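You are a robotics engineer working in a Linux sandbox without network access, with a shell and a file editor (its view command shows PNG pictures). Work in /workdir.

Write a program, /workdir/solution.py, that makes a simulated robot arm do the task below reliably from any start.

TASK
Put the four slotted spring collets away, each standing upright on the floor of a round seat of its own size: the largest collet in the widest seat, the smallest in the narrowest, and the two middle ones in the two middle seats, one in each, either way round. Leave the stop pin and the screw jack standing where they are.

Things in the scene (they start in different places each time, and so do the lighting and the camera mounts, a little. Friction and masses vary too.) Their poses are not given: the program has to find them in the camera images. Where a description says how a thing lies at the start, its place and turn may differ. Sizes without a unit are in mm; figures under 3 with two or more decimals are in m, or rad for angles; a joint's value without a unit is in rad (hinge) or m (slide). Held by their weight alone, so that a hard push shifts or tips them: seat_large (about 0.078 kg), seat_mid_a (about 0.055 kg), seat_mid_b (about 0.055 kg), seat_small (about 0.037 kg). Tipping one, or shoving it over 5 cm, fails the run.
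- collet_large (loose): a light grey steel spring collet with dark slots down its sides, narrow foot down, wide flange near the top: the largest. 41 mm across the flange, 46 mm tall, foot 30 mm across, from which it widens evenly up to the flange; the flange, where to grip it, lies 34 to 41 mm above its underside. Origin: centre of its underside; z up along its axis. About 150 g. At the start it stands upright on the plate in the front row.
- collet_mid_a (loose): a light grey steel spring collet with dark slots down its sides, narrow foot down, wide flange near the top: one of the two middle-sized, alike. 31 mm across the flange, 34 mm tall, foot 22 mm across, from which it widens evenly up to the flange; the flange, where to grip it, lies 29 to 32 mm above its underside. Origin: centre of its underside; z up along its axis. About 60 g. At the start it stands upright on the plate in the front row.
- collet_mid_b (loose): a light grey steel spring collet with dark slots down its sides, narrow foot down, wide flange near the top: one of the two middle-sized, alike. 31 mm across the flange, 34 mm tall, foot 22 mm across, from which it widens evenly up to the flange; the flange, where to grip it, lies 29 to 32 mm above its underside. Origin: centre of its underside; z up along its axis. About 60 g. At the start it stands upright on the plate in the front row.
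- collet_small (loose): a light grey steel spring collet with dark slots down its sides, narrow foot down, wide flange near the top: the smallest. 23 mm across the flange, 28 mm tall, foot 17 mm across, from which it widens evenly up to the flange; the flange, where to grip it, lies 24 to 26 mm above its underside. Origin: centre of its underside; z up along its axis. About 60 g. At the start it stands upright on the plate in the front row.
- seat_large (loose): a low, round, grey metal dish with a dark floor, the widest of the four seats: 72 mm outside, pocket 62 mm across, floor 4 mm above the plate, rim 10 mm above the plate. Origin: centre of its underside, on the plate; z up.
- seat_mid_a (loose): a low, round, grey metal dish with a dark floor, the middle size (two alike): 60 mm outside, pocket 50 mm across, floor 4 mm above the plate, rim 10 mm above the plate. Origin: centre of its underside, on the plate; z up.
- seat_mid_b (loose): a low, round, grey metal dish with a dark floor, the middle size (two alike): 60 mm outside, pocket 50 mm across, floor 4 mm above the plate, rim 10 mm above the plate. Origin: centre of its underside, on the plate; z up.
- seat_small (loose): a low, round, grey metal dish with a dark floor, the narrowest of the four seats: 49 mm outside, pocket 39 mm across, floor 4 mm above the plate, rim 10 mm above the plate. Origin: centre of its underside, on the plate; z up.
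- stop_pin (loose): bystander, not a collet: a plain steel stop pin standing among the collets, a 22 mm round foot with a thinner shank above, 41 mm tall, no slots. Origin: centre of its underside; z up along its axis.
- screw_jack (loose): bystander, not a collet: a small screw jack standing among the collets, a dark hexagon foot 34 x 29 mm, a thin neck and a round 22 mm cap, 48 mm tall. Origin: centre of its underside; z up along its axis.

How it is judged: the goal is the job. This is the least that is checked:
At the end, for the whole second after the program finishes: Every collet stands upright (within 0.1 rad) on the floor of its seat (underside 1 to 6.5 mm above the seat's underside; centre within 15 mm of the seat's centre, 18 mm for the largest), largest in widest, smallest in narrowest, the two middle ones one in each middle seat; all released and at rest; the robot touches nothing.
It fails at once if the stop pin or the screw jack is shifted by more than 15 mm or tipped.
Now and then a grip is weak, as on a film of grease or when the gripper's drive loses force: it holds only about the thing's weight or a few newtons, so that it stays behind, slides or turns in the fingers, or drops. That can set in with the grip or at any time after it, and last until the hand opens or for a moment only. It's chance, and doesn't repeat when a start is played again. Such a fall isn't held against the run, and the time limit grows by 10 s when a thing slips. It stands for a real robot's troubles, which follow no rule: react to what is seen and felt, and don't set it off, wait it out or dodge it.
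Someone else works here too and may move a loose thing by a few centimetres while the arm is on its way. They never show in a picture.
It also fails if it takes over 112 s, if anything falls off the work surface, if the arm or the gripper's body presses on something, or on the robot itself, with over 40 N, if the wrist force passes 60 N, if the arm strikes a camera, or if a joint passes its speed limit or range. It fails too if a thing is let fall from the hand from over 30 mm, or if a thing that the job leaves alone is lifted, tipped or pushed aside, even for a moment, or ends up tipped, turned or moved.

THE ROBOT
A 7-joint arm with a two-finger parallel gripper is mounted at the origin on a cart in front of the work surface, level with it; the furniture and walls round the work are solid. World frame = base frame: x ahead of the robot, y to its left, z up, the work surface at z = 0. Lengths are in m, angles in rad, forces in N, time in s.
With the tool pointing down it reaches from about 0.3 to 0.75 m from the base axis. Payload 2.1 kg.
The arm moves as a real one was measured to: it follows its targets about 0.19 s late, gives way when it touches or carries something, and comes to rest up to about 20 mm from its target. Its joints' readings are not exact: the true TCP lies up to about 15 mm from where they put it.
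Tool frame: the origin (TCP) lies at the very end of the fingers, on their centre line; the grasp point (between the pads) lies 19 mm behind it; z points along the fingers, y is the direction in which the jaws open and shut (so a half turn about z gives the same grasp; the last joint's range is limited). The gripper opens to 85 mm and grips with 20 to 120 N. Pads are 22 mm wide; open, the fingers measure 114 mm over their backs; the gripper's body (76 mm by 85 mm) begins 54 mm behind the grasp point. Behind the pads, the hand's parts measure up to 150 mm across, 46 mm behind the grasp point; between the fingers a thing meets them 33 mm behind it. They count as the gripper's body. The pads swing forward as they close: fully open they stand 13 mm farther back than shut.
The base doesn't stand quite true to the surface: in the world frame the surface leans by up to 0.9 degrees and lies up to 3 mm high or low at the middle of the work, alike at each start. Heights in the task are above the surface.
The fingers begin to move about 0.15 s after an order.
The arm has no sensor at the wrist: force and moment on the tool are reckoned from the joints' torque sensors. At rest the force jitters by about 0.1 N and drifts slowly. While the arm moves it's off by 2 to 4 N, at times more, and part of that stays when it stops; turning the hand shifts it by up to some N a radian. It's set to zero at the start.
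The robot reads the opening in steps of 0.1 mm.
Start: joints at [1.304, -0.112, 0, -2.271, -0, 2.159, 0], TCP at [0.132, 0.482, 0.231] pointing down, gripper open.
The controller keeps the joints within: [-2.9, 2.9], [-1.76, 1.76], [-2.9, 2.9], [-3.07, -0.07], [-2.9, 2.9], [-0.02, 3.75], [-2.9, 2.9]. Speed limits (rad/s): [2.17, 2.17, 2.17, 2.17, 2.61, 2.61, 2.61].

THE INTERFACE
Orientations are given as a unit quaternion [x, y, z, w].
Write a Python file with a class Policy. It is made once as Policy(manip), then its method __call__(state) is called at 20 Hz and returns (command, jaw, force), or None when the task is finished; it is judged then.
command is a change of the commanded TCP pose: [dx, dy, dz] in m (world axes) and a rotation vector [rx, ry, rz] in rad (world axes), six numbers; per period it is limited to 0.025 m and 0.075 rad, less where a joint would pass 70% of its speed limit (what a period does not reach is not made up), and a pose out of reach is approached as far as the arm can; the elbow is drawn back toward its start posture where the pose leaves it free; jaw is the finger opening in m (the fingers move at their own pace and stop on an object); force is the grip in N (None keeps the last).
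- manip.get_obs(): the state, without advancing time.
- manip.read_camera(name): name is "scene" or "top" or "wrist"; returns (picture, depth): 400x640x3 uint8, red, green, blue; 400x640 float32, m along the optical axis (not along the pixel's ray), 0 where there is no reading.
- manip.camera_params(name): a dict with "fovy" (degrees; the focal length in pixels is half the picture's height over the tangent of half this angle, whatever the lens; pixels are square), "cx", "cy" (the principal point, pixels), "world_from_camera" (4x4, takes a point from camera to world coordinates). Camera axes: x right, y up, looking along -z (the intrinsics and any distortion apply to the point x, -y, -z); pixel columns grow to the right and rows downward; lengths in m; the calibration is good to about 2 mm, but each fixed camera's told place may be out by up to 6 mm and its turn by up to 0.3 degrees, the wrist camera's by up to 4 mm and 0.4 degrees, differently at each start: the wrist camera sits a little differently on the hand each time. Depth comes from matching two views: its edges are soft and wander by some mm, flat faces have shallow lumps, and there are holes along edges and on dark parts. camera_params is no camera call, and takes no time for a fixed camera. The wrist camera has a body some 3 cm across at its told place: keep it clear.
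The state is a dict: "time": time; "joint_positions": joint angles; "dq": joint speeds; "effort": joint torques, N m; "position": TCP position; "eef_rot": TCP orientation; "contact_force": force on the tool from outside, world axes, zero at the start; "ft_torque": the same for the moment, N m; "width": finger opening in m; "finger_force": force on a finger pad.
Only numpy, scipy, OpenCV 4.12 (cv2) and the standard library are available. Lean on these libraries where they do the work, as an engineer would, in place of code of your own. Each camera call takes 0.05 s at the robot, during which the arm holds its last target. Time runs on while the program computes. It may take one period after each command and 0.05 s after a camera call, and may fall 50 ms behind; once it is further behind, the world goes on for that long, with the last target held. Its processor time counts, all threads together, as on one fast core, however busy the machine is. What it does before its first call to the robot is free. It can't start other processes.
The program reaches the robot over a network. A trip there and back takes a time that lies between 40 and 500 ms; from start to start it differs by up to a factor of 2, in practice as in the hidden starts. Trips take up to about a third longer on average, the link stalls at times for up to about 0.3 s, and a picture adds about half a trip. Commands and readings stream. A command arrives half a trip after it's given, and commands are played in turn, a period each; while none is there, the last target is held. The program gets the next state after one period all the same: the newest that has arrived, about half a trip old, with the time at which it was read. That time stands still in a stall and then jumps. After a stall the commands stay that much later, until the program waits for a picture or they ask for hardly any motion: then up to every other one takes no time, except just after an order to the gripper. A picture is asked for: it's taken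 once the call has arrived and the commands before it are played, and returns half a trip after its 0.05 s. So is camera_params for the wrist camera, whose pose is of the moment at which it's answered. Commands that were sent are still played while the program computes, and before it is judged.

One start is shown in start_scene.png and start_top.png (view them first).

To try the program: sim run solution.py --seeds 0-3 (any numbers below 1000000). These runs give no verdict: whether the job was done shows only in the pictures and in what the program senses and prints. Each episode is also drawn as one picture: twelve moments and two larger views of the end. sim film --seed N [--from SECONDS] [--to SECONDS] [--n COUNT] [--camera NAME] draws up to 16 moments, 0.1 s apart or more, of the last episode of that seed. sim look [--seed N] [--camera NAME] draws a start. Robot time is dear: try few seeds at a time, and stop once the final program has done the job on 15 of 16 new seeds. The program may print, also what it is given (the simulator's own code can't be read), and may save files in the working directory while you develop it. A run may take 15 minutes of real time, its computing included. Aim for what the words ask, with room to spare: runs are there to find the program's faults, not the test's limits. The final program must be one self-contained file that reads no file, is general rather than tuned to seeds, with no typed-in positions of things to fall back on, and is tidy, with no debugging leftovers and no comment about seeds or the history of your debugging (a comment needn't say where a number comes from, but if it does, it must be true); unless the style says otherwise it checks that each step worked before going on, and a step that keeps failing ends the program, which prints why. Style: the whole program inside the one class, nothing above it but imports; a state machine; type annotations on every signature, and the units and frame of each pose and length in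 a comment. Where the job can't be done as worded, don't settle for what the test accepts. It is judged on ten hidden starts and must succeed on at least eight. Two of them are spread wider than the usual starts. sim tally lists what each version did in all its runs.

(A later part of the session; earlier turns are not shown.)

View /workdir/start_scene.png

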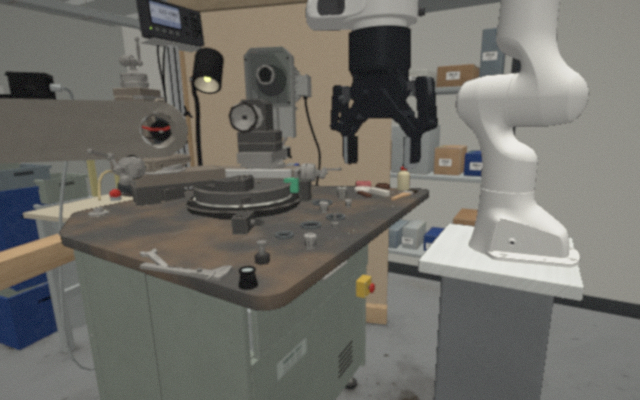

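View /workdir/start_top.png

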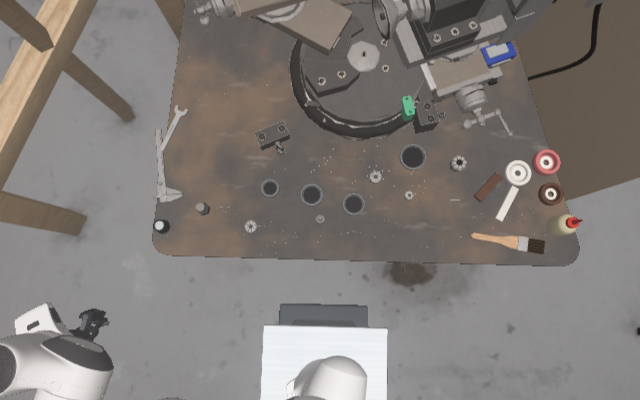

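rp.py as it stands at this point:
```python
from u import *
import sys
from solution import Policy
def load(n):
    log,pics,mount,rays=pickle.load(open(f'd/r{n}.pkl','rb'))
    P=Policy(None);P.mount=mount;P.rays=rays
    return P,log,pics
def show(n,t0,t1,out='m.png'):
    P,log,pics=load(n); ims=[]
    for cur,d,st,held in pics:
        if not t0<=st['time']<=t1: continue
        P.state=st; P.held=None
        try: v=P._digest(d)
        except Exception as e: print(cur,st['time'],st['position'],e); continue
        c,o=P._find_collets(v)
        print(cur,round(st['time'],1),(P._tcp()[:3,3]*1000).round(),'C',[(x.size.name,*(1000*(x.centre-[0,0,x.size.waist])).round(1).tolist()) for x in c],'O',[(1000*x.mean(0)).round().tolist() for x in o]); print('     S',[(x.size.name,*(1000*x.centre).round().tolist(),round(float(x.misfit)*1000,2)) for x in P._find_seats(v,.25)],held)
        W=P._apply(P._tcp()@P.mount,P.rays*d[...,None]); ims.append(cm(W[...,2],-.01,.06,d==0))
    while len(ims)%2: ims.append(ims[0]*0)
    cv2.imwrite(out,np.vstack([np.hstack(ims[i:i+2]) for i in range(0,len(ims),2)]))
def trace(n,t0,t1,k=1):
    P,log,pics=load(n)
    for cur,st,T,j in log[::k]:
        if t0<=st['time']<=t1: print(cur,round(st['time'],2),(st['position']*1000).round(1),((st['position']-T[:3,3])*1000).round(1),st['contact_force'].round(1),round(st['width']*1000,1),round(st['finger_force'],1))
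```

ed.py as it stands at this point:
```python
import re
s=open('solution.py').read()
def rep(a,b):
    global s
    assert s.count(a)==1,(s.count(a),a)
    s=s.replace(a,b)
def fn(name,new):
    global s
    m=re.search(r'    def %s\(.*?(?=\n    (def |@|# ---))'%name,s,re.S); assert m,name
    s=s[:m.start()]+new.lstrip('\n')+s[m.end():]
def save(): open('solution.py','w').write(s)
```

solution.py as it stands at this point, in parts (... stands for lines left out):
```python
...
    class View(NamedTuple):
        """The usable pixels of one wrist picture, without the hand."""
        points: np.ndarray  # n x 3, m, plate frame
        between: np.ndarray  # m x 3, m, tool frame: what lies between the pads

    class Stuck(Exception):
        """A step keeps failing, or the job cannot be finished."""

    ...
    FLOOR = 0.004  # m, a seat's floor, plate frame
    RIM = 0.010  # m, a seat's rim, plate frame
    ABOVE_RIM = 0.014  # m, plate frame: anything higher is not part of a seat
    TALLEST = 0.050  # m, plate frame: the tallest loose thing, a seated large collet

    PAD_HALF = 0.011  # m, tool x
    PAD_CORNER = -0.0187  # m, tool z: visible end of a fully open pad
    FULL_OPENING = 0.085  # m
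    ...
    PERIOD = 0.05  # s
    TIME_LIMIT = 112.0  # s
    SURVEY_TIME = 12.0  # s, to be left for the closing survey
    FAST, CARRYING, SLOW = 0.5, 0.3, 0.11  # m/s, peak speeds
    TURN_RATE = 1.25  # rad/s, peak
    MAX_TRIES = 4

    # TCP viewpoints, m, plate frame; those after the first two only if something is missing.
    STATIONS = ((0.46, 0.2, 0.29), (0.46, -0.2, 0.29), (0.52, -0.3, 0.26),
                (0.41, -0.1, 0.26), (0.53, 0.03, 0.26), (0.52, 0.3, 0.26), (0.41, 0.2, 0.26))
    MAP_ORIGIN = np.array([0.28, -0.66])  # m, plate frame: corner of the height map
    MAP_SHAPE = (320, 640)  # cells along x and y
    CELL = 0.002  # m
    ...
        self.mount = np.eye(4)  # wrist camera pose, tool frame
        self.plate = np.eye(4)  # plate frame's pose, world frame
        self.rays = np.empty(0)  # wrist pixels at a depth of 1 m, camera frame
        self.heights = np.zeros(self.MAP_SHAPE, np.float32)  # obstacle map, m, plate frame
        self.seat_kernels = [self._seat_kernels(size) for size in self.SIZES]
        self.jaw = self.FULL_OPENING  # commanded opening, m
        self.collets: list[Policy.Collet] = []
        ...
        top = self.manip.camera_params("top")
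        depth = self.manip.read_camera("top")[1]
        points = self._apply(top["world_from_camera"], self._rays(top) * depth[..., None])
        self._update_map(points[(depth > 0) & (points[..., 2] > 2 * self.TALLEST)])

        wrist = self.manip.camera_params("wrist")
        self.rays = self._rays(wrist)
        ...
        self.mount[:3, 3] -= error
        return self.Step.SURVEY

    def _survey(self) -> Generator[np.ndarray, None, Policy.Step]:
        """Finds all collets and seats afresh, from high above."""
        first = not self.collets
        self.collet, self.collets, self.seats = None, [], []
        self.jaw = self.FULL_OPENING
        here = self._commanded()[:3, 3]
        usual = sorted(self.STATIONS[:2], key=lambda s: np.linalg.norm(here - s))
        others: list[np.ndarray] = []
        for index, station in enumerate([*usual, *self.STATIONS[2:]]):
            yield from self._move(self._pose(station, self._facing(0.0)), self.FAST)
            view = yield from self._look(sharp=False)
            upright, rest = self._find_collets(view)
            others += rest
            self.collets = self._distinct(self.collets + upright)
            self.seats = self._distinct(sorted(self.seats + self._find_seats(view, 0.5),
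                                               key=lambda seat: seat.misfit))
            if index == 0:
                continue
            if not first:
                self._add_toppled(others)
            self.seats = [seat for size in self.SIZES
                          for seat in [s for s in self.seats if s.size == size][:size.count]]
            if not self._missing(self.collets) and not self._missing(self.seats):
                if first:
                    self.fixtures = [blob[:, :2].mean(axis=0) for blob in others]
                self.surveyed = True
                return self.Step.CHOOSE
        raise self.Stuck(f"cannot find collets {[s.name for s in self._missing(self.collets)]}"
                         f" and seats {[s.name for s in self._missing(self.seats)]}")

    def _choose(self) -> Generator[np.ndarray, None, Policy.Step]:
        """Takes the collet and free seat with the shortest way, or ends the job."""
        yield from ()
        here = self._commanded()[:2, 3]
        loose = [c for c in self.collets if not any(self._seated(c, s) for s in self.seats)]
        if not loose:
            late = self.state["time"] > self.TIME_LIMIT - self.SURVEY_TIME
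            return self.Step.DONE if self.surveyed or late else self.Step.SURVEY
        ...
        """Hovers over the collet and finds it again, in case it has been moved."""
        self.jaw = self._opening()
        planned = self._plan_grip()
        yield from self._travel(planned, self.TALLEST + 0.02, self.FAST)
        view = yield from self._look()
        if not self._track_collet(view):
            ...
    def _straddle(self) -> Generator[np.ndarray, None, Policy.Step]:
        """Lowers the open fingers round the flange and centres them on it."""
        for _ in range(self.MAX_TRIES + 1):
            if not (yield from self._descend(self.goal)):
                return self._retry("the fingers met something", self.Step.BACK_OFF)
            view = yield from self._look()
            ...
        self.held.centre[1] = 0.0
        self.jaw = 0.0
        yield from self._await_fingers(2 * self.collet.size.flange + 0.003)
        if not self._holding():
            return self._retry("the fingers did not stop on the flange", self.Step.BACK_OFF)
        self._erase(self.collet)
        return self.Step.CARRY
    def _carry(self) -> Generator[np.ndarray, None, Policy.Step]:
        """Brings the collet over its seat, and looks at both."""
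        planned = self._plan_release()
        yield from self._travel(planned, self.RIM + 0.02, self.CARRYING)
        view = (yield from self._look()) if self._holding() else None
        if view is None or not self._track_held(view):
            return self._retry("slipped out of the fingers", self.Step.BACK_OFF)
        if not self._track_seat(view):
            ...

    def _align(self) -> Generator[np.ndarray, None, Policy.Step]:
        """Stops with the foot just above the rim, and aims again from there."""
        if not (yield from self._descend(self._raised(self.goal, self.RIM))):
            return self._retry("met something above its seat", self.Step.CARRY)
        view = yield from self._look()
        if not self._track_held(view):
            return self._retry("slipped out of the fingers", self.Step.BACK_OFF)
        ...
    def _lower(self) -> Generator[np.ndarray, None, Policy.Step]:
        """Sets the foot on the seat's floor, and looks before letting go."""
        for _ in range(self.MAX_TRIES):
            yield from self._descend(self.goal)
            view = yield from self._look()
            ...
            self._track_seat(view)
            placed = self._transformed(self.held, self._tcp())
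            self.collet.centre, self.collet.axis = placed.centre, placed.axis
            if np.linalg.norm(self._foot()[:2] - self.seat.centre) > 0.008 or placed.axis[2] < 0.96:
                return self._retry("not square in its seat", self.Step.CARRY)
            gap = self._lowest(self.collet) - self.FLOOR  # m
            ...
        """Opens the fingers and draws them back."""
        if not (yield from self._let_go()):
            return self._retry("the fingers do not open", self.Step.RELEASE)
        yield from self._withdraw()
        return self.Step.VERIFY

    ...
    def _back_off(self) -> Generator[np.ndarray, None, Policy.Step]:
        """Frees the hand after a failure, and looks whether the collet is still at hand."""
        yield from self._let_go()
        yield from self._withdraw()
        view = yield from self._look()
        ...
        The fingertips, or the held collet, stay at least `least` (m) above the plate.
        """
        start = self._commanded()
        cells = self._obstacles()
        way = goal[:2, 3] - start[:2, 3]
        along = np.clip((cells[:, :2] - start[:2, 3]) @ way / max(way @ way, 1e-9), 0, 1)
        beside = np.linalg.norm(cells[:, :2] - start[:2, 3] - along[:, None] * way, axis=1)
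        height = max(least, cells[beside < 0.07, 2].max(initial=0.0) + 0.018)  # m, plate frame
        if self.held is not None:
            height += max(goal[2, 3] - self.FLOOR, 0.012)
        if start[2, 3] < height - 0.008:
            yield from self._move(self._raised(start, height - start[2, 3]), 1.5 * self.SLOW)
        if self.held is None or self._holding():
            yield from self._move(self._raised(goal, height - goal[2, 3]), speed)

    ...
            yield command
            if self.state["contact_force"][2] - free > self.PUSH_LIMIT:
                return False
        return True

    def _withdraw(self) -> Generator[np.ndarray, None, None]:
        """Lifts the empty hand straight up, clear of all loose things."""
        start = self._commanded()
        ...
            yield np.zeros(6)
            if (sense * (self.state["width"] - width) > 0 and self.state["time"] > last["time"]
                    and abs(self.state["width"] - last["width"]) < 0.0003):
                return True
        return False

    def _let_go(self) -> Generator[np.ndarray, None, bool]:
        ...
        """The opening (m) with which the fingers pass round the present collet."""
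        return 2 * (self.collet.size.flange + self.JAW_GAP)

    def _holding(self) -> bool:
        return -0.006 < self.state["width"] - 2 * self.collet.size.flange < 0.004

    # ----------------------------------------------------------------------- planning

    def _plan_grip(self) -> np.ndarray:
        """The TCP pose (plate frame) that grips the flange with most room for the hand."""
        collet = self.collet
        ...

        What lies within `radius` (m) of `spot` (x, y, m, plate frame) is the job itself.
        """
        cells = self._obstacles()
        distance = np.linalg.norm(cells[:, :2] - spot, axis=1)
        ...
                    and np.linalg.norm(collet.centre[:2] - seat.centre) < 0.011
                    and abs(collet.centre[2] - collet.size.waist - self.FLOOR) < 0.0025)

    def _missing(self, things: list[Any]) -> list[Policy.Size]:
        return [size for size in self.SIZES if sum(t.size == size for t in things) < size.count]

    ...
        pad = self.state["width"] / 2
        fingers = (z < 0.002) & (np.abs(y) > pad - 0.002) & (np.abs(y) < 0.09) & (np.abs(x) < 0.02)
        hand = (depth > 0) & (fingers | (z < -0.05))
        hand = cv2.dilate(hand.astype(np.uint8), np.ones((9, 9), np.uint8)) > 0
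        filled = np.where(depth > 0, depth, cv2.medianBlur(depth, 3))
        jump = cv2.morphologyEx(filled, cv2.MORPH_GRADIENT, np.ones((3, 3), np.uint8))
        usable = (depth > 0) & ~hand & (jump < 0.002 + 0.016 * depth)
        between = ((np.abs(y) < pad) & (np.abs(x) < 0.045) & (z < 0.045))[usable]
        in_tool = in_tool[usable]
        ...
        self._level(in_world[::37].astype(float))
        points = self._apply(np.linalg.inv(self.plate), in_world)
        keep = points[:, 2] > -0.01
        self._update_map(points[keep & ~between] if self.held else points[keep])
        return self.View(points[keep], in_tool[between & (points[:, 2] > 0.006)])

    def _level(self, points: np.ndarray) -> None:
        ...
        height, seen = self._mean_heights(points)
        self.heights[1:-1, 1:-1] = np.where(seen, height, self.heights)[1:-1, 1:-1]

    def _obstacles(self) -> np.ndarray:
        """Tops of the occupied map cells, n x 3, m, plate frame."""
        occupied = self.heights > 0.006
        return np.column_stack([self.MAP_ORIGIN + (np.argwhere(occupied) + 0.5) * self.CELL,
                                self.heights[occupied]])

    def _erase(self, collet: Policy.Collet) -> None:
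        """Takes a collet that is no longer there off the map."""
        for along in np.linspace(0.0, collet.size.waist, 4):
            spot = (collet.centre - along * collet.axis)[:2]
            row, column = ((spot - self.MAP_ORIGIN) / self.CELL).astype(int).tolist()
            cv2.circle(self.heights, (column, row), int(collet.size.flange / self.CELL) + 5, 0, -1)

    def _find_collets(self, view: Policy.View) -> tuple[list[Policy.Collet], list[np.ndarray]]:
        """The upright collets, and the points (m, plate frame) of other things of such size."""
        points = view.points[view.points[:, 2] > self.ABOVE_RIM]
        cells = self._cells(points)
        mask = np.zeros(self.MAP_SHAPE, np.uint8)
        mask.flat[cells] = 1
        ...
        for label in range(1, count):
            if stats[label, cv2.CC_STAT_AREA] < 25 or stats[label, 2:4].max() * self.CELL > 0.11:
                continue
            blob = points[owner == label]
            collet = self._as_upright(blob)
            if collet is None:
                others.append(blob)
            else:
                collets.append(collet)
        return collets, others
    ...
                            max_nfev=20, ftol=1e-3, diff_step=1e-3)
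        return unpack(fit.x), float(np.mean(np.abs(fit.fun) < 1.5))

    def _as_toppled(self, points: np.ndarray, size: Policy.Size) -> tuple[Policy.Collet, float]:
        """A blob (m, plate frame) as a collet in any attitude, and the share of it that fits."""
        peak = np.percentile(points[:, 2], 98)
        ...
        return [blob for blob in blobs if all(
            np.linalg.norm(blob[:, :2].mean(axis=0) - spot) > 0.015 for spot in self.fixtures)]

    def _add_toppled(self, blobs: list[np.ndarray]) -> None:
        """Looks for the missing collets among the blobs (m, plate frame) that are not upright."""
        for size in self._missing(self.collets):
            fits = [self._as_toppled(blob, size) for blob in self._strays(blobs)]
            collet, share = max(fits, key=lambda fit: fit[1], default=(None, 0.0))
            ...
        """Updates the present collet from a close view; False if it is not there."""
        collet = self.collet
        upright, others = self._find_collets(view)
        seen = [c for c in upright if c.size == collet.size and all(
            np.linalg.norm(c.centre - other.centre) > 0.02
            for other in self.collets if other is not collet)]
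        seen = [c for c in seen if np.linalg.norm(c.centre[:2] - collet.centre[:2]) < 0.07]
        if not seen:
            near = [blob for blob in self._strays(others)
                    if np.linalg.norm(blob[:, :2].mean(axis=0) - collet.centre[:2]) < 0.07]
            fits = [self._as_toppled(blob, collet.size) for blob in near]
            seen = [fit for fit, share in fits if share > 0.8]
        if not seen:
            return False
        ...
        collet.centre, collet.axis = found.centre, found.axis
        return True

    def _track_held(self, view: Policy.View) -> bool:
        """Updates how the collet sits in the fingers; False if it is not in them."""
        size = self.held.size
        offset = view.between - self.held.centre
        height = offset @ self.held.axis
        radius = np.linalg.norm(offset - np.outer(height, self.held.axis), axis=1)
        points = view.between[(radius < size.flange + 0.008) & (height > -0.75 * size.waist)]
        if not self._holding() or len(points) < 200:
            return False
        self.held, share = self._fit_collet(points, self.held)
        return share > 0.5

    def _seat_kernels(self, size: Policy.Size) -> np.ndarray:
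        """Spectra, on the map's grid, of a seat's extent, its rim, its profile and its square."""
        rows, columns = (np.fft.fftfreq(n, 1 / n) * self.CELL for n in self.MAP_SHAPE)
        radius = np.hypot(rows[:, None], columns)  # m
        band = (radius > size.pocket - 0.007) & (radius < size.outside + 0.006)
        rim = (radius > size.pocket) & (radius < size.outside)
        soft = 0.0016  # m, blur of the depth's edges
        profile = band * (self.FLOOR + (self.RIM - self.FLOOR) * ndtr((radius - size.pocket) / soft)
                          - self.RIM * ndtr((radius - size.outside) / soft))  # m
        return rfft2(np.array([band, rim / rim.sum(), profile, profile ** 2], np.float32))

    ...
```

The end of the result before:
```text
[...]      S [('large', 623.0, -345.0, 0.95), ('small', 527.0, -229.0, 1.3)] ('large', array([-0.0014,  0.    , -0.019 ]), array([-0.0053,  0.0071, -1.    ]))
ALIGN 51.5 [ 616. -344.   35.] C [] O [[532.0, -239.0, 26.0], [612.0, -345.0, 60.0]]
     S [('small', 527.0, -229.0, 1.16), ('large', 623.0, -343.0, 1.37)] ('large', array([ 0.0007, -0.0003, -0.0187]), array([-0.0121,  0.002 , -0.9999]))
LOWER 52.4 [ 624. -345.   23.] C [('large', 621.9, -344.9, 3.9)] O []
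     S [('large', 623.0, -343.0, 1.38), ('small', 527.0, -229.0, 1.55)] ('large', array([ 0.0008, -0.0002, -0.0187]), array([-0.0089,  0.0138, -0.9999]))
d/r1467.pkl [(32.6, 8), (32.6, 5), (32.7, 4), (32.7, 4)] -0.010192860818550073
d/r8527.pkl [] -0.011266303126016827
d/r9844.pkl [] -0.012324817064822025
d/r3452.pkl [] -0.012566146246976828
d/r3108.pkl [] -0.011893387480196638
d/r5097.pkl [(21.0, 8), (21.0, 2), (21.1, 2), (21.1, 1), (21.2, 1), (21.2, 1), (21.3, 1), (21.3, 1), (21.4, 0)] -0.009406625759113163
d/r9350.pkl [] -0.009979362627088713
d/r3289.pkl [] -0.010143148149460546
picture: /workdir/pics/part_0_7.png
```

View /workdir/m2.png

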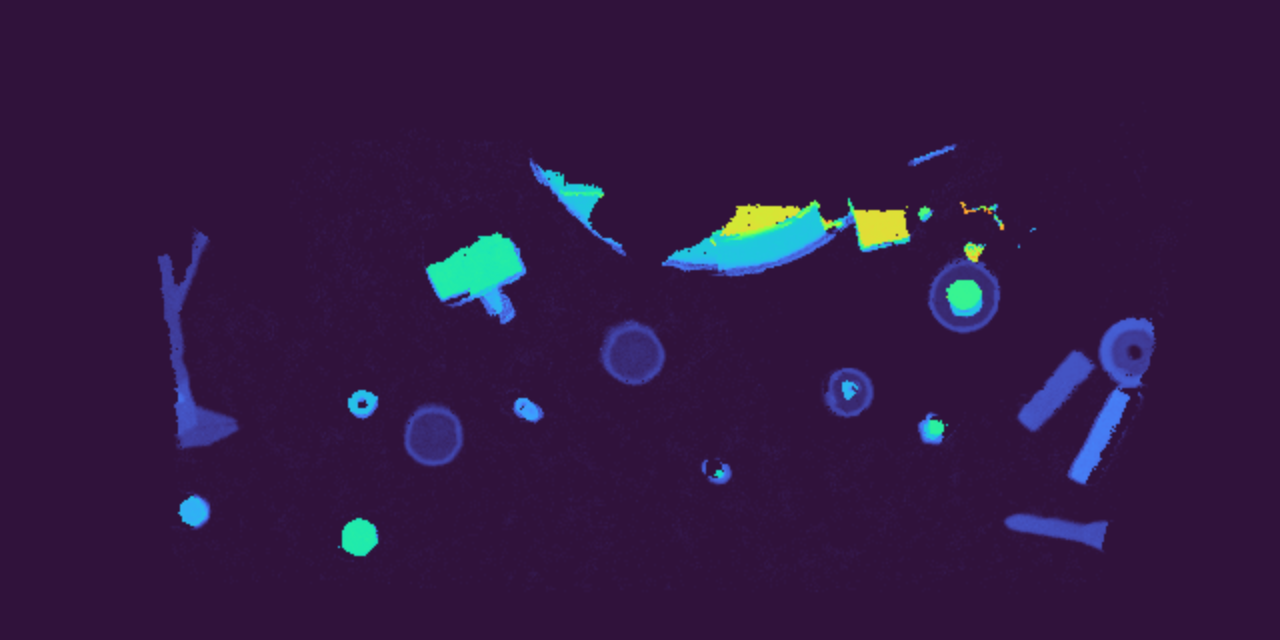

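```bash
cd /workdir; python3 -c "
from rp import *
import glob
D={'STRADDLE':[],'VERIFY':[],'ALIGN':[]}
for f in glob.glob('d/r*.pkl'):
    log,pics=pickle.load(open(f,'rb'))[:2]
    ts=np.array([l[1]['time'] for l in log]); prev=''
    for cur,d,st,h in pics:
        if cur in D and prev!=cur:
            i=np.searchsorted(ts,st['time']-.3); T=log[i][2]
            e=(st['position']-T[:3,3])*1000; r=np.linalg.norm(T[:2,3]); u=T[:2,3]/r
            D[cur].append((r,e[:2]@u,e[1]*u[0]-e[0]*u[1],e[2]))
        prev=cur
for k,v in D.items(): print(k); print(np.array(sorted(v)).round(2)[::2].T)
"
```

```text
STRADDLE
[[ 0.43  0.44  0.46  0.47  0.47  0.49  0.5   0.51  0.51  0.51  0.52  0.53  0.53  0.56  0.58  0.58  0.62]
 [-3.85 -2.05 -2.78 -2.32 -4.39 -7.07 -4.46 -6.11 -1.43 -1.56 -1.76 -6.17 -2.38 -4.56 -4.75 -7.31 -6.52]
 [-1.95 -1.09 -0.29  0.37  0.74  0.87  0.22  0.3   0.72 -0.64  0.14  0.99  2.45  2.41  1.65  2.59  1.74]
 [ 1.68 -0.51 -0.96 -1.02 -1.25 -0.47 -1.46  0.37 -0.59 -1.26 -1.26 -0.44 -1.56 -2.1  -2.94 -0.92 -1.15]]
VERIFY
[[ 0.46  0.49  0.5   0.52  0.52  0.54  0.55  0.56  0.57  0.59  0.6   0.6   0.61  0.66  0.67  0.72]
 [ 5.44  5.32  5.92  6.65  6.29  6.3   5.72  6.58  6.21  5.37  4.4   6.24  6.08  6.06  6.5   5.45]
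 [ 3.44  3.46 -0.63 -1.52 -0.18 -1.85  2.04  0.15  2.57  2.18  2.04 -0.88 -3.    0.76 -0.91  2.14]
 [-3.68 -4.14 -3.61 -3.3  -3.64 -3.51 -3.89 -3.18 -3.52 -3.71 -4.65 -3.7  -3.8  -4.38 -3.82 -4.2 ]]
ALIGN
[[ 0.46  0.48  0.49  0.49  0.51  0.52  0.53  0.54  0.56  0.56  0.58  0.59  0.59  0.61  0.65  0.67  0.71]
 [ 4.1  -0.05 -4.03 -7.07 -7.36 -2.49 -6.23 -2.8  -1.56 -6.71 -7.49 -7.53 -6.45 -2.2  -4.23 -7.8  -8.85]
 [-0.38  0.08  0.71  1.25  2.02 -2.54 -1.57 -1.56  1.46 -0.01  2.36  1.85 -1.42 -3.06  2.13  2.42  1.86]
 [-3.77 -5.94 -2.95 -2.23 -1.6  -2.13 -1.39 -2.9  -0.98 -1.86 -2.13 -4.47 -1.7  -3.17 -4.55 -1.84 -5.72]]
```

```bash
cd /workdir; python3 - <<'E'
from ed import *
# --- friction take-up
rep("    MAX_TRIES = 4\n","""    MAX_TRIES = 4
    # Where joint friction leaves the TCP from its target: outward and upward, m, world frame.
    LAG_RISING, LAG_SINKING = (0.005, -0.004), (-0.004, -0.001)
""")
fn('_descend','''
    def _reach(self, goal: np.ndarray, speed: float) -> Generator[np.ndarray, None, bool]:
        """A short move from rest to `goal` (TCP pose, plate frame); False if something resists.

        The arm rests off its target, so the target moves by what is left to go. Before a
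        rise or descent it first crosses the joints' dead band, or the hand would swerve.
        """
        tcp = self._tcp_in_world()
        shift, turn = self._difference(tcp, self.plate @ goal)
        if abs(shift[2]) > 0.008:
            axes = np.array([np.append(tcp[:2, 3], 0.0) / np.linalg.norm(tcp[:2, 3]), self.UP])
            lag = self.LAG_RISING if shift[2] > 0 else self.LAG_SINKING
            slack = np.clip(axes @ (tcp[:3, 3] - self.target[:3, 3]) - lag, -0.01, 0.01) @ axes
            self.target[:3, 3] += slack
            yield np.append(slack, np.zeros(3))
        aim = self._pose(self.target[:3, 3] + shift,
                         Rotation.from_rotvec(turn).as_matrix() @ self.target[:3, :3])
        free = self.state["contact_force"][2]
        for command in self._path(aim, speed):
            yield command
            if shift[2] < 0 and self.state["contact_force"][2] - free > self.PUSH_LIMIT:
                return False
        return True

    def _rise(self, height: float) -> Generator[np.ndarray, None, None]:
        """Lifts the TCP straight up to `height` (m, plate frame) and lets it get there."""
        tcp = self._tcp()
        if tcp[2, 3] > height - 0.008:
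            return
        yield from self._reach(self._raised(tcp, height - tcp[2, 3]), self.LIFTING)
        for _ in range(round(1.0 / self.PERIOD)):
            if self._tcp()[2, 3] > height - 0.008:
                return
            yield np.zeros(6)
''')
fn('_withdraw','')
import ed
ed.s=ed.s.replace("yield from self._withdraw()","yield from self._rise(self.HOVER)").replace("self._descend(self.goal)","self._reach(self.goal, self.SLOW)").replace("self._descend(self._raised(self.goal, self.RIM))","self._reach(self._raised(self.goal, self.RIM), self.SLOW)").replace("return True\n\n\n","return True\n\n")
rep("FAST, CARRYING, SLOW = 0.5, 0.3, 0.11  #","FAST, CARRYING, LIFTING, SLOW = 0.5, 0.3, 0.18, 0.11  #")
rep("a seated large collet\n","a seated large collet\n    HOVER = 0.075  # m, plate frame: TCP height from which the open hand looks at a collet\n")
rep("self._travel(planned, self.TALLEST + 0.02, self.FAST)","self._travel(planned, self.HOVER, self.FAST)")
rep("self._travel(planned, self.RIM + 0.02, self.CARRYING)","self._travel(planned, self.RIM + self.HEADROOM, self.CARRYING)")
rep("    HOVER =","    HEADROOM = 0.026  # m, kept above things on the way; the arm sags by up to half of it\n    HOVER =")
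rep('''.max(initial=0.0) + 0.018)  # m, plate frame''','''.max(initial=0.0) + self.HEADROOM)  # m''')
rep('''        if start[2, 3] < height - 0.008:
            yield from self._move(self._raised(start, height - start[2, 3]), 1.5 * self.SLOW)
''','''        yield from self._rise(height - 0.005)
''')
# --- maps
rep('''        self._update_map(points[(depth > 0) & (points[..., 2] > 2 * self.TALLEST)])
''','''        self.machinery = self._top_heights(
            points[(depth > 0) & (points[..., 2] > self.TALLEST + 0.01)])
''')
rep('''        self.heights = np.zeros(self.MAP_SHAPE, np.float32)  # obstacle map, m, plate frame
''','''        self.machinery = np.zeros(self.MAP_SHAPE)  # heights of tall fixed things, m, world frame
        self.heights = np.zeros(self.MAP_SHAPE)  # heights as last seen, m, plate frame
''')
fn('_update_map','''
    def _top_heights(self, points: np.ndarray) -> np.ndarray:
        """Greatest height (m) of `points` (plate frame) in each map cell; -1 where unseen."""
        heights = np.full(self.MAP_SHAPE, -1.0)
        np.maximum.at(heights.reshape(-1), self._cells(points), points[:, 2].astype(float))
        heights[[0, -1]] = heights[:, [0, -1]] = -1.0
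        return heights

    def _update_map(self, points: np.ndarray) -> None:
        """Enters `points` (m, plate frame) in the map of heights."""
        seen = self._top_heights(points)
        self.heights = np.where(seen > -1, seen, self.heights)
''')
fn('_obstacles','''
    def _obstacles(self) -> np.ndarray:
        """Tops of the occupied map cells, n x 3, m, plate frame.

        Depth can miss a thin shank, so whatever is higher than a seat counts as tall.
        """
        heights = np.maximum(self.heights, self.machinery)
        occupied = heights > 0.007
        tops = heights[occupied]
        tops = np.where(tops > self.ABOVE_RIM, np.maximum(tops, self.TALLEST), tops)
        return np.column_stack([self.MAP_ORIGIN + (np.argwhere(occupied) + 0.5) * self.CELL, tops])
''')
# --- cut blobs
rep("        between: np.ndarray  #","        fringe: np.ndarray  # n flags: next to the hand or to the picture's border\n        between: np.ndarray  #")
rep('''        hand = cv2.dilate(hand.astype(np.uint8), np.ones((9, 9), np.uint8)) > 0
''','''        hand = cv2.dilate(hand.astype(np.uint8), np.ones((9, 9), np.uint8))
        fringe = cv2.dilate(hand, np.ones((5, 5), np.uint8),
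                            borderType=cv2.BORDER_CONSTANT, borderValue=1) > 0
''')
rep("(depth > 0) & ~hand &","(depth > 0) & (hand == 0) &")
rep("self.View(points[keep], in_tool[between & (points[:, 2] > 0.006)])","self.View(points[keep], fringe[usable][keep],\n                         in_tool[between & (points[:, 2] > 0.006)])")
rep('''    class Stuck(''','''    class Blob(NamedTuple):
        """Something of about a collet's size that stands out from the plate."""
        points: np.ndarray  # n x 3, m, plate frame
        middle: np.ndarray  # x, y, m, plate frame
        whole: bool  # neither the hand nor the picture's border cuts it

    class Stuck(''')
rep('''-> tuple[list[Policy.Collet], list[np.ndarray]]:
        """The upright collets, and the points (m, plate frame) of other things of such size."""
        points = view.points[view.points[:, 2] > self.ABOVE_RIM]
''','''-> tuple[list[Policy.Collet], list[Policy.Blob]]:
        """The upright collets in a view (plate frame), and the other things of such size."""
        tall = view.points[:, 2] > self.ABOVE_RIM
        points, fringe = view.points[tall], view.fringe[tall]
''')
rep('''            blob = points[owner == label]
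            collet = self._as_upright(blob)
            if collet is None:
                others.append(blob)
''','''            mine = owner == label
            collet = self._as_upright(points[mine])
            if collet is None:
                others.append(self.Blob(points[mine], points[mine, :2].mean(axis=0),
                                        not fringe[mine].any()))
''')
fn('_as_toppled','''
    def _as_toppled(self, blob: Policy.Blob, size: Policy.Size,
                    known: Policy.Collet | None = None) -> tuple[Policy.Collet, float]:
        """A blob as a collet in any attitude (plate frame), and the share of it that fits.

        The attitude it was `known` to have, or else an upright one, is kept if it fits well.
        """
        peak = np.percentile(blob.points[:, 2], 98)
        waist = peak - size.height + size.waist
        upright = self.Collet(size, np.append(blob.middle, waist), self.UP)
        spread = np.linalg.eigh(np.cov(blob.points[:, :2].T))[1].T
        lying = [self.Collet(size, np.append(blob.middle + 0.25 * size.height * heading,
                                             peak - size.flange), np.append(0.99 * heading, 0.14))
                 for heading in (*spread, *-spread)]
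        fits = []
        for guess in ([known] if known else []) + [upright] + lying:
            collet, share = self._fit_collet(blob.points, guess)
            fits.append((collet, share if -0.003 < self._lowest(collet) < self.RIM else 0.0))
            if fits[-1][1] > 0.9 and guess not in lying:
                break
        return max(fits, key=lambda fit: fit[1])
''')
fn('_strays','''
    def _strays(self, blobs: list[Policy.Blob]) -> list[Policy.Blob]:
        """The blobs that are none of the things to be left alone."""
        return [blob for blob in blobs
                if all(np.linalg.norm(blob.middle - spot) > 0.015 for spot in self.fixtures)]
''')
fn('_add_toppled','''
    def _add_toppled(self, blobs: list[Policy.Blob]) -> None:
        """Looks for the missing collets among the blobs that were seen whole."""
        for size in self._missing(self.collets):
            fits = [self._as_toppled(blob, size) for blob in self._strays(blobs) if blob.whole]
            collet, share = max(fits, key=lambda fit: fit[1], default=(None, 0.0))
            if share > 0.8:
                self.collets = self._distinct([*self.collets, collet])
''')
rep('''            near = [blob for blob in self._strays(others)
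                    if np.linalg.norm(blob[:, :2].mean(axis=0) - collet.centre[:2]) < 0.07]
            fits = [self._as_toppled(blob, collet.size) for blob in near]
''','''            fits = [self._as_toppled(blob, collet.size, collet) for blob in self._strays(others)
                    if np.linalg.norm(blob.middle - collet.centre[:2]) < 0.07]
''')
rep('''        seen = [c for c in upright if c.size == collet.size and all(
            np.linalg.norm(c.centre - other.centre) > 0.02
            for other in self.collets if other is not collet)]
        seen = [c for c in seen if np.linalg.norm(c.centre[:2] - collet.centre[:2]) < 0.07]
        if not seen:
''','''
        def plausible(spot: np.ndarray) -> bool:
            """Whether `spot` (x, y, m, plate frame) is near by, and not another collet's."""
            return np.linalg.norm(spot - collet.centre[:2]) < 0.07 and all(
                np.linalg.norm(spot - c.centre[:2]) > 0.02 for c in self.collets if c is not collet)

        seen = [c for c in upright if c.size == collet.size and plausible(c.centre[:2])]
        if not seen:
''')
rep("if np.linalg.norm(blob.middle - collet.centre[:2]) < 0.07]","if plausible(blob.middle)]")
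fn('_survey','''
    def _survey(self) -> Generator[np.ndarray, None, Policy.Step]:
        """Finds all collets and seats afresh, from high above."""
        earlier = self.collets + self.seats
        closing = bool(earlier) and not self._loose()
        self.collet, self.collets, self.seats = None, [], []
        self.jaw = self.FULL_OPENING
        others: list[Policy.Blob] = []
        for index, station in enumerate(self._stations(earlier)):
            if closing and self.state["time"] > self.TIME_LIMIT - 0.6 * self.SURVEY_TIME:
                return self.Step.DONE
            yield from self._move(self._pose(station, self._facing(0.0)), self.FAST)
            view = yield from self._look(sharp=False)
            upright, rest = self._find_collets(view)
            others += rest
            self.collets = self._distinct(self.collets + upright)
            seats = self._distinct(sorted(self.seats + self._find_seats(view, 0.5),
                                          key=lambda seat: seat.misfit))
            self.seats = [seat for size in self.SIZES
                          for seat in [s for s in seats if s.size == size][:size.count]]
            if index == 0:
                continue
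            if earlier:
                self._add_toppled(others)
            if not self._missing(self.collets) and not self._missing(self.seats):
                if not earlier:
                    self.fixtures = [blob.middle for blob in others if all(
                        np.linalg.norm(blob.middle - c.centre[:2]) > 0.03 for c in self.collets)]
                self.surveyed = True
                return self.Step.CHOOSE
        raise self.Stuck(f"cannot find collets {[s.name for s in self._missing(self.collets)]}"
                         f" and seats {[s.name for s in self._missing(self.seats)]}")
''')
rep('''    def _plan_grip(''','''    def _stations(self, earlier: list[Any]) -> Generator[np.ndarray, None, None]:
        """The survey's TCP viewpoints, m, plate frame, each group nearest first.

        First the overviews, then a look at each of the `earlier` collets and seats that
        has not been found again, then the outskirts.
        """
        def by_distance(spots: Any) -> Generator[np.ndarray, None, None]:
            left = [np.array(spot) for spot in spots]
            while left:
                left.sort(key=lambda spot: np.linalg.norm(spot - self._commanded()[:3, 3]))
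                yield left.pop(0)

        yield from by_distance(self.OVERVIEWS)
        yield from by_distance((min(thing.centre[0], 0.58), thing.centre[1], 0.2)
                               for thing in earlier if not any(
            type(found) is type(thing) and np.linalg.norm(found.centre - thing.centre) < 0.03
            for found in self.collets + self.seats))
        yield from by_distance(self.OUTSKIRTS)

    def _plan_grip(''')
rep('''    # TCP viewpoints, m, plate frame; those after the first two only if something is missing.
    STATIONS = ((0.46, 0.2, 0.29), (0.46, -0.2, 0.29), (0.52, -0.3, 0.26),
                (0.41, -0.1, 0.26), (0.53, 0.03, 0.26), (0.52, 0.3, 0.26), (0.41, 0.2, 0.26))
''','''    # TCP viewpoints, m, plate frame; the outskirts are visited only if something is missing.
    OVERVIEWS = ((0.47, 0.2, 0.31), (0.47, -0.2, 0.31))
    OUTSKIRTS = ((0.55, -0.32, 0.27), (0.55, -0.02, 0.27), (0.55, 0.3, 0.27),
                 (0.41, 0.24, 0.29), (0.41, -0.26, 0.29))
''')
rep("        loose = [c for c in self.collets if not any(self._seated(c, s) for s in self.seats)]\n","        loose = self._loose()\n")
rep('''    def _missing(''','''    def _loose(self) -> list[Policy.Collet]:
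        return [c for c in self.collets if not any(self._seated(c, s) for s in self.seats)]

    def _missing(''')
# --- holding
fn('_holding','''
    def _holding(self) -> bool:
        """Whether something keeps the closing fingers apart."""
        return self.state["width"] > self.collet.size.flange
''')
rep('''        if not self._holding():
            return self._retry("the fingers did not''','''        if not -0.006 < self.state["width"] - 2 * self.collet.size.flange < 0.004:
            return self._retry("the fingers did not''')
fn('_track_held','''
    def _track_held(self, view: Policy.View) -> bool:
        """Updates how the collet sits in the fingers; False if it is not in them."""
        size = self.held.size
        if not self._holding():
            return False
        points = view.between[np.linalg.norm(view.between - self.held.centre, axis=1)
                              < size.flange + 0.012]
        if len(points) < 200:
            return True
        held, share = self._fit_collet(points, self.held)
        if share < 0.8:  # it may have slid or turned: start from elsewhere too
            guesses = [self.Collet(size, self.held.centre + (0, 0, slide),
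                                   Rotation.from_rotvec([0, turn, 0]).apply(self.held.axis))
                       for slide, turn in ((0.01, 0.0), (0.004, 0.6), (0.004, -0.6))]
            held, share = max([(held, share), *(self._fit_collet(points, g) for g in guesses)],
                              key=lambda fit: fit[1])
        if share > 0.6:
            self.held = held
        return True
''')
rep("- self.seat.centre) > 0.008 or","- self.seat.centre) > 0.009 or")
save()
E
cat > top_tail.py <<'E'

Dbg=Policy
class Policy(Dbg):
    """dev: topples the first collet on purpose"""
    V=True
    did=False
    def _choose(s):
        if not s.did:
            k=int(abs(s.mount[:3,3].sum())*1e7); s.rng=np.random.default_rng(k)
            want=s.SIZES[k%3]
            s.collet=[c for c in s.collets if c.size==want][0]; s.seat=[c for c in s.seats if c.size==want][0]; s.surveyed=False
            s.V=False
            return s.Step.APPROACH
        if s.did and s._seated(s.mine(),s.seat0()) : return s.Step.DONE
        if s.did:
            s.collet=s.mine(); s.seat=s.seat0(); print('target',s.collet.size.name,s.collet.centre.round(3),s.collet.axis.round(2)); return s.Step.APPROACH
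        yield
    def mine(s): return min(s.collets,key=lambda c:np.linalg.norm(c.centre[:2]-s.where)) if s.collet is None else s.collet
    def seat0(s): return min(s.seats,key=lambda c:np.linalg.norm(c.centre-s.seat.centre))
    def _carry(s):
        if s.did: return (yield from super()._carry())
        s.did=True; t=s._tcp(); s.where=t[:2,3].copy()
        yield from s._rise(t[2,3]+.02)
        yaw=s.rng.uniform(-1.7,1.7); lean=s.rng.choice([-.7,.75])
        if abs(yaw)<.8 and lean<0 and t[0,3]<.5: lean=.75
        yield from s._move(s._pose(t[:3,3]+[0,0,.02],s._facing(yaw)),.2)
        yield from s._move(s._pose(t[:3,3]+[0,0,.008],s._facing(yaw,lean)),.2)
        yield from s._wait(.5)
        yield from s._let_go()
        yield from s._rise(.09)
        print('toppled',s.collet.size.name,round(yaw,2),lean,s.state['time']); s.V=True
        return s.Step.SURVEY
E
cat > mk.sh <<'E'
cat solution.py dbg_tail.py > dbg.py; cat dbg.py top_tail.py > top.py
E
sh mk.sh; rm d/r*.pkl; sim run top.py --seeds 10-13
```

```text
seed 10: ran (59.89 s, 0.39 s of it while the program computed)
  peaks (forces smoothed over 0.04 s; joint_speed as a share of its limit): {'wrist_N': 14.3, 'joint_speed': 0.71}
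  printed:
    2.8 SURVEY tcp[475 195 299] yaw1 e dq0.10 F[1. 2. 0.] w85.0 ff0
    5.1 SURVEY tcp[ 464 -201  311] yaw0 e dq0.04 F[-1.  1. -1.] w85.0 ff0
    toppled middle 1.34 -0.7 14.8167
    17.9 SURVEY tcp[477 182 282] yaw7 e dq0.14 F[ 0.  1. -2.] w85.0 ff0
    19.9 SURVEY tcp[ 477 -216  290] yaw5 e dq0.01 F[-1.  1. -0.] w85.0 ff0
    target middle [ 0.551 -0.034  0.015] [-0.23 -0.97  0.07]
    22.7 APPROACH tcp[556 -43  52] yaw83 e dq0.04 F[-1.  0. -0.] w57.0 ff0
    24.2 STRADDLE tcp[563 -23  -2] yaw81 e[-4.9 10.7  7.1] dq0.02 F[-2. -1.  2.] w57.0 ff1
    25.1 STRADDLE tcp[563 -25  -2] yaw79 e[-5.7 10.   6.5] dq0.02 F[-1. -1.  7.] w57.0 ff2
    26.0 STRADDLE tcp[563 -20  -2] yaw79 e[-2.3  8.7  8.3] dq0.02 F[-0. -2.  3.] w57.0 ff1
    27.0 STRADDLE tcp[562 -19  -2] yaw79 e[-1.8  8.4  8.7] dq0.01 F[-0. -2.  1.] w57.0 ff1
    27.9 STRADDLE tcp[562 -18  -3] yaw79 e[-1.2  8.1  9.2] dq0.01 F[ 1. -1.  2.] w57.0 ff1
     27.9 s  middle collet: the fingers will not centre
    30.4 BACK_OFF tcp[573 -15  54] yaw79 e dq0.00 F[-1. -1.  1.] w57.0 ff0
    target middle [ 0.552 -0.03   0.015] [-0.16 -0.98  0.1 ]
    32.9 APPROACH tcp[560 -40  54] yaw87 e dq0.00 F[-3.  0.  2.] w57.0 ff0
    34.4 STRADDLE tcp[562 -24  -2] yaw84 e[-5.5  9.3  7. ] dq0.00 F[-1. -1.  3.] w57.0 ff0
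    35.3 STRADDLE tcp[563 -25  -2] yaw81 e[-5.8 10.3  6.4] dq0.01 F[-1. -3.  7.] w57.0 ff2
    36.2 STRADDLE tcp[563 -25  -2] yaw80 e[-6.3 10.1  6.4] dq0.00 F[-1. -4.  8.] w57.0 ff2
    37.1 STRADDLE tcp[563 -24  -3] yaw80 e[-6.  10.5  6.5] dq0.01 F[-2. -5.  8.] w57.0 ff2
    38.1 STRADDLE tcp[563 -21  -3] yaw80 e[-3.8  9.9  8. ] dq0.00 F[-4. -5. 10.] w57.0 ff4
     38.1 s  middle collet: the fingers will not centre
    40.6 BACK_OFF tcp[574  -8  54] yaw80 e dq0.00 F[-1.  1. -1.] w57.0 ff0
    target middle [ 0.552 -0.03   0.015] [-0.17 -0.98  0.09]
    43.0 APPROACH tcp[560 -40  54] yaw86 e dq0.00 F[-2. -1.  0.] w57.0 ff0
    44.5 STRADDLE tcp[562 -24  -2] yaw84 e[-5.4  9.4  7. ] dq0.00 F[-2. -1.  3.] w57.0 ff0
    45.4 STRADDLE tcp[563 -24  -2] yaw81 e[-5.8  9.8  6.3] dq0.01 F[-0. -1.  5.] w57.0 ff2
    46.3 STRADDLE tcp[563 -24  -2] yaw80 e[-6.2 10.3  6.4] dq0.00 F[-1. -3.  5.] w57.0 ff2
    47.2 STRADDLE tcp[563 -24  -2] yaw80 e[-6.1 10.2  6.2] dq0.00 F[-1. -4.  5.] w57.0 ff3
    48.3 STRADDLE tcp[563 -23  -3] yaw80 e[-5.2  9.9  6.8] dq0.00 F[-4. -5.  9.] w57.0 ff4
     48.3 s  middle collet: the fingers will not centre
    50.8 BACK_OFF tcp[574  -8  53] yaw80 e dq0.01 F[ 1.  1. -1.] w57.0 ff0
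    target middle [ 0.552 -0.03   0.015] [-0.17 -0.98  0.1 ]
    53.2 APPROACH tcp[560 -40  54] yaw86 e dq0.00 F[ 1.  1. -0.] w57.0 ff0
    54.7 STRADDLE tcp[563 -24  -2] yaw84 e[-5.6  9.5  7. ] dq0.00 F[-2.  1.  1.] w57.0 ff0
    55.5 STRADDLE tcp[563 -25  -2] yaw81 e[-6.1 10.2  6.2] dq0.01 F[-1. -4.  6.] w57.0 ff2
    56.5 STRADDLE tcp[563 -25  -3] yaw80 e[-6.3 10.3  6.2] dq0.00 F[-1. -5.  7.] w57.0 ff3
    57.4 STRADDLE tcp[563 -25  -3] yaw80 e[-6.4 10.6  6.2] dq0.01 F[-2. -6.  7.] w57.0 ff3
    58.4 STRADDLE tcp[563 -22  -3] yaw80 e[-4.  10.   7.6] dq0.00 F[-4. -8. 11.] w57.0 ff5
     58.4 s  giving up in STRADDLE: middle collet: the fingers will not centre, 4 times
    d/r9611.pkl
seed 11: ran (58.84 s, 0.32 s of it while the program computed)
  peaks (forces smoothed over 0.04 s; joint_speed as a share of its limit): {'wrist_N': 4.52, 'joint_speed': 0.71}
  printed:
    2.8 SURVEY tcp[475 198 301] yaw1 e dq0.09 F[-2.  1.  2.] w85.0 ff0
    5.3 SURVEY tcp[ 464 -200  308] yaw0 e dq0.11 F[-2.  1.  1.] w85.0 ff0
    toppled middle 1.36 -0.7 15.3583
    18.2 SURVEY tcp[ 469 -200  306] yaw0 e dq0.08 F[-0.  1. -1.] w85.0 ff0
    20.6 SURVEY tcp[472 204 301] yaw0 e dq0.10 F[-2.  1. -0.] w85.0 ff0
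    target middle [ 0.517 -0.11   0.015] [-0.2  -0.98  0.09]
    24.2 APPROACH tcp[508 -62 106] yaw67 e dq0.03 F[-1. -1. -1.] w57.0 ff0
    26.9 STRADDLE tcp[509 -94  19] yaw80 e[  7.3  -9.  -10.1] dq0.04 F[-1. -3. -2.] w57.0 ff0
    28.0 STRADDLE tcp[507 -95  19] yaw81 e[  7.4 -10.8  -9.6] dq0.03 F[ 0. -4. -1.] w57.0 ff0
    29.0 STRADDLE tcp[507 -96  18] yaw82 e[  6.3 -10.2  -8.7] dq0.04 F[-1. -2.  1.] w57.0 ff0
    29.9 STRADDLE tcp[509 -97  17] yaw81 e[ 4.9 -8.1 -8.7] dq0.03 F[-1. -3.  1.] w57.0 ff0
    30.8 STRADDLE tcp[508 -97  17] yaw80 e[ 5.  -9.2 -8.8] dq0.02 F[-0. -2.  1.] w57.0 ff0
     30.8 s  middle collet: the fingers will not centre
    32.2 BACK_OFF tcp[507 -97  78] yaw80 e dq0.00 F[ 1. -3.  0.] w57.0 ff0
    target middle [ 0.515 -0.107  0.015] [-0.16 -0.98  0.09]
    33.3 APPROACH tcp[515 -55 101] yaw70 e dq0.01 F[-1. -2. -2.] w57.0 ff0
    35.7 STRADDLE tcp[ 503 -100   20] yaw79 e[  3.5 -13.6 -13.6] dq0.02 F[-0. -0. -0.] w57.0 ff0
    36.7 STRADDLE tcp[507 -98  16] yaw81 e[  3.3 -10.4  -8.3] dq0.02 F[-0. -2. -0.] w57.0 ff0
    37.6 STRADDLE tcp[508 -97  17] yaw81 e[ 5.2 -9.5 -9.1] dq0.01 F[ 0. -1. -1.] w57.0 ff0
    38.5 STRADDLE tcp[508 -96  16] yaw81 e[ 5.4 -9.4 -8.4] dq0.01 F[-1. -2. -1.] w57.0 ff0
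    39.6 STRADDLE tcp[509 -96  17] yaw81 e[ 5.7 -9.  -8.9] dq0.00 F[-1. -2.  1.] w57.0 ff0
     39.6 s  middle collet: the fingers will not centre
    41.0 BACK_OFF tcp[512 -95  79] yaw83 e dq0.00 F[ 1. -3.  0.] w57.0 ff0
    target middle [ 0.515 -0.107  0.015] [-0.17 -0.98  0.08]
    42.0 APPROACH tcp[515 -55 102] yaw69 e dq0.02 F[-0. -1. -0.] w57.0 ff0
    44.5 STRADDLE tcp[504 -99  20] yaw78 e[  4.  -13.  -13.2] dq0.01 F[-1. -1.  0.] w57.0 ff0
    45.6 STRADDLE tcp[506 -99  15] yaw80 e[  2.2 -10.7  -8.4] dq0.02 F[-1. -5. -3.] w57.0 ff0
    46.6 STRADDLE tcp[508 -97  16] yaw80 e[ 4.8 -9.6 -9. ] dq0.01 F[ 1. -4. -2.] w57.0 ff0
    47.6 STRADDLE tcp[508 -96  16] yaw80 e[ 5.1 -9.5 -8.5] dq0.01 F[-1. -4.  0.] w57.0 ff0
    48.5 STRADDLE tcp[508 -97  16] yaw80 e[ 5.2 -9.4 -8.7] dq0.00 F[-1. -2. -0.] w57.0 ff0
     48.5 s  middle collet: the fingers will not centre
    49.9 BACK_OFF tcp[512 -95  80] yaw82 e dq0.01 F[-2. -2.  0.] w57.0 ff0
    target middle [ 0.515 -0.108  0.015] [-0.17 -0.98  0.1 ]
    50.9 APPROACH tcp[515 -55 102] yaw69 e dq0.02 F[-1. -3. -0.] w57.0 ff0
    53.4 STRADDLE tcp[ 504 -100   20] yaw78 e[  3.6 -13.1 -13. ] dq0.01 F[ 0. -3.  1.] w57.0 ff0
    54.5 STRADDLE tcp[507 -99  15] yaw80 e[  2.3 -10.6  -8.5] dq0.01 F[-0. -1. -1.] w57.0 ff0
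    55.4 STRADDLE tcp[508 -97  16] yaw80 e[ 4.8 -9.3 -9. ] dq0.01 F[-0. -2. -1.] w57.0 ff0
    56.4 STRADDLE tcp[508 -97  16] yaw80 e[ 5.  -9.6 -8.4] dq0.01 F[ 0. -2. -2.] w57.0 ff0
    57.3 STRADDLE tcp[508 -96  16] yaw80 e[ 5.2 -9.5 -8.8] dq0.00 F[-1. -3.  0.] w57.0 ff0
     57.3 s  giving up in STRADDLE: middle collet: the fingers will not centre, 4 times
    d/r1547.pkl
seed 12: ran (35.43 s, 0.4 s of it while the program computed)
  peaks (forces smoothed over 0.04 s; joint_speed as a share of its limit): {'wrist_N': 7.5, 'joint_speed': 0.71}
  printed:
    2.9 SURVEY tcp[475 194 300] yaw1 e dq0.03 F[-2.  2.  0.] w85.0 ff0
    5.1 SURVEY tcp[ 464 -200  312] yaw0 e dq0.11 F[-3.  2. -0.] w85.0 ff0
    toppled middle -0.9 -0.7 14.0667
    16.5 SURVEY tcp[ 474 -180  276] yaw-9 e dq0.13 F[-1.  2.  2.] w85.0 ff0
    18.6 SURVEY tcp[480 221 267] yaw-6 e dq0.01 F[-3.  2.  0.] w85.0 ff0
    target middle [ 0.502 -0.066  0.03 ] [0. 0. 1.]
    20.6 APPROACH tcp[501 -43  49] yaw-9 e dq0.04 F[-0.  4.  0.] w57.0 ff0
    21.8 STRADDLE tcp[509 -59   6] yaw0 e[6.2 2.3 8.1] dq0.02 F[-3.  1.  1.] w57.0 ff0
    22.6 STRADDLE tcp[506 -57   9] yaw0 e[4.3 0.9 5.3] dq0.01 F[-2.  1. -2.] w57.0 ff0
    23.4 STRADDLE tcp[502 -56  14] yaw0 e[ 0.7 -0.5 -0.1] dq0.01 F[-2.  0. -1.] w57.0 ff0
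    26.6 CARRY tcp[479  41  24] yaw7 e dq0.00 F[-0. -1.  8.] w27.7 ff49
        held [  0.5  -0.3 -16.2] [-0. -0. -1.] 1.0 4905
    27.6 ALIGN tcp[464  17  24] yaw13 e dq0.01 F[-0.  2.  2.] w27.7 ff49
        held [  0.3  -0.3 -16.1] [-0. -0. -1.] 0.99 4894
     27.6 s  middle collet: not over its seat
    30.0 CARRY tcp[456  23  25] yaw7 e dq0.01 F[-1.  1.  1.] w27.7 ff49
        held [  0.4  -0.3 -16.2] [ 0.   -0.01 -1.  ] 0.99 4877
    31.1 ALIGN tcp[454  -5  20] yaw13 e dq0.01 F[-3.  4. -1.] w27.7 ff49
        held [  0.5   0.1 -16.1] [ 0.02  0.01 -1.  ] 1.0 4989
    31.8 LOWER tcp[453  -5  18] yaw15 e[1.7 0.3 0.1] dq0.00 F[-3.  1. -0.] w27.7 ff49
        held [  0.4  -0.5 -16.1] [ 0.01 -0.01 -1.  ] 1.0 4956
    33.9 VERIFY tcp[459  -4  66] yaw15 e dq0.00 F[-1.  2. -1.] w57.0 ff0
     33.9 s  middle collet seated, 2.6 mm off centre
     33.9 s  finished: every collet was seen upright in its seat
    d/r6703.pkl
seed 13: ran (35.44 s, 0.47 s of it while the program computed)
  peaks (forces smoothed over 0.04 s; joint_speed as a share of its limit): {'wrist_N': 3.36, 'joint_speed': 0.68}; upsets: ['collet_large was moved 32 mm at 6.1 s']
  printed:
    2.8 SURVEY tcp[474 197 301] yaw1 e dq0.10 F[4. 4. 2.] w85.0 ff0
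    5.0 SURVEY tcp[ 464 -200  308] yaw0 e dq0.11 F[3. 4. 0.] w85.0 ff0
    toppled small -0.41 0.75 14.6
    16.6 SURVEY tcp[469 202 310] yaw-1 e dq0.06 F[6. 3. 1.] w85.0 ff0
    18.6 SURVEY tcp[ 462 -197  309] yaw-1 e dq0.10 F[4. 4. 0.] w85.0 ff0
    target small [0.556 0.289 0.011] [ 0.94 -0.34 -0.  ]
    21.4 APPROACH tcp[552 288  65] yaw-18 e dq0.01 F[7. 3. 1.] w49.0 ff0
    23.3 STRADDLE tcp[546 291   9] yaw-22 e[-2.1  1.6  2.1] dq0.01 F[ 8.  3. -0.] w49.0 ff0
    29.5 CARRY tcp[571 101  87] yaw78 e dq0.04 F[ 2. -1. -3.] w19.4 ff48
        held [ 3.8  0.2 -7.6] [ 0.51  0.05 -0.86] 0.99 2588
    31.1 ALIGN tcp[562 105  29] yaw81 e dq0.01 F[ 2. -1.  0.] w19.4 ff48
        held [ 4.2  0.1 -7.6] [ 0.54  0.05 -0.84] 0.98 2673
    32.1 LOWER tcp[564 101  21] yaw80 e[2.  3.7 1. ] dq0.00 F[ 3. -1.  2.] w19.4 ff48
        held [ 4.   0.3 -7.7] [ 0.53  0.03 -0.85] 0.96 2672
    33.9 VERIFY tcp[571  98  72] yaw80 e dq0.03 F[ 3. -0.  2.] w49.0 ff0
     33.9 s  small collet seated, 4.9 mm off centre
     33.9 s  finished: every collet was seen upright in its seat
    d/r568.pkl
seed 10 drawn, picture: /workdir/pics/film_23_10.png
seed 11 drawn, picture: /workdir/pics/film_23_11.png
seed 12 drawn, picture: /workdir/pics/film_23_12.png
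seed 13 drawn, picture: /workdir/pics/film_23_13.png
4 run
```

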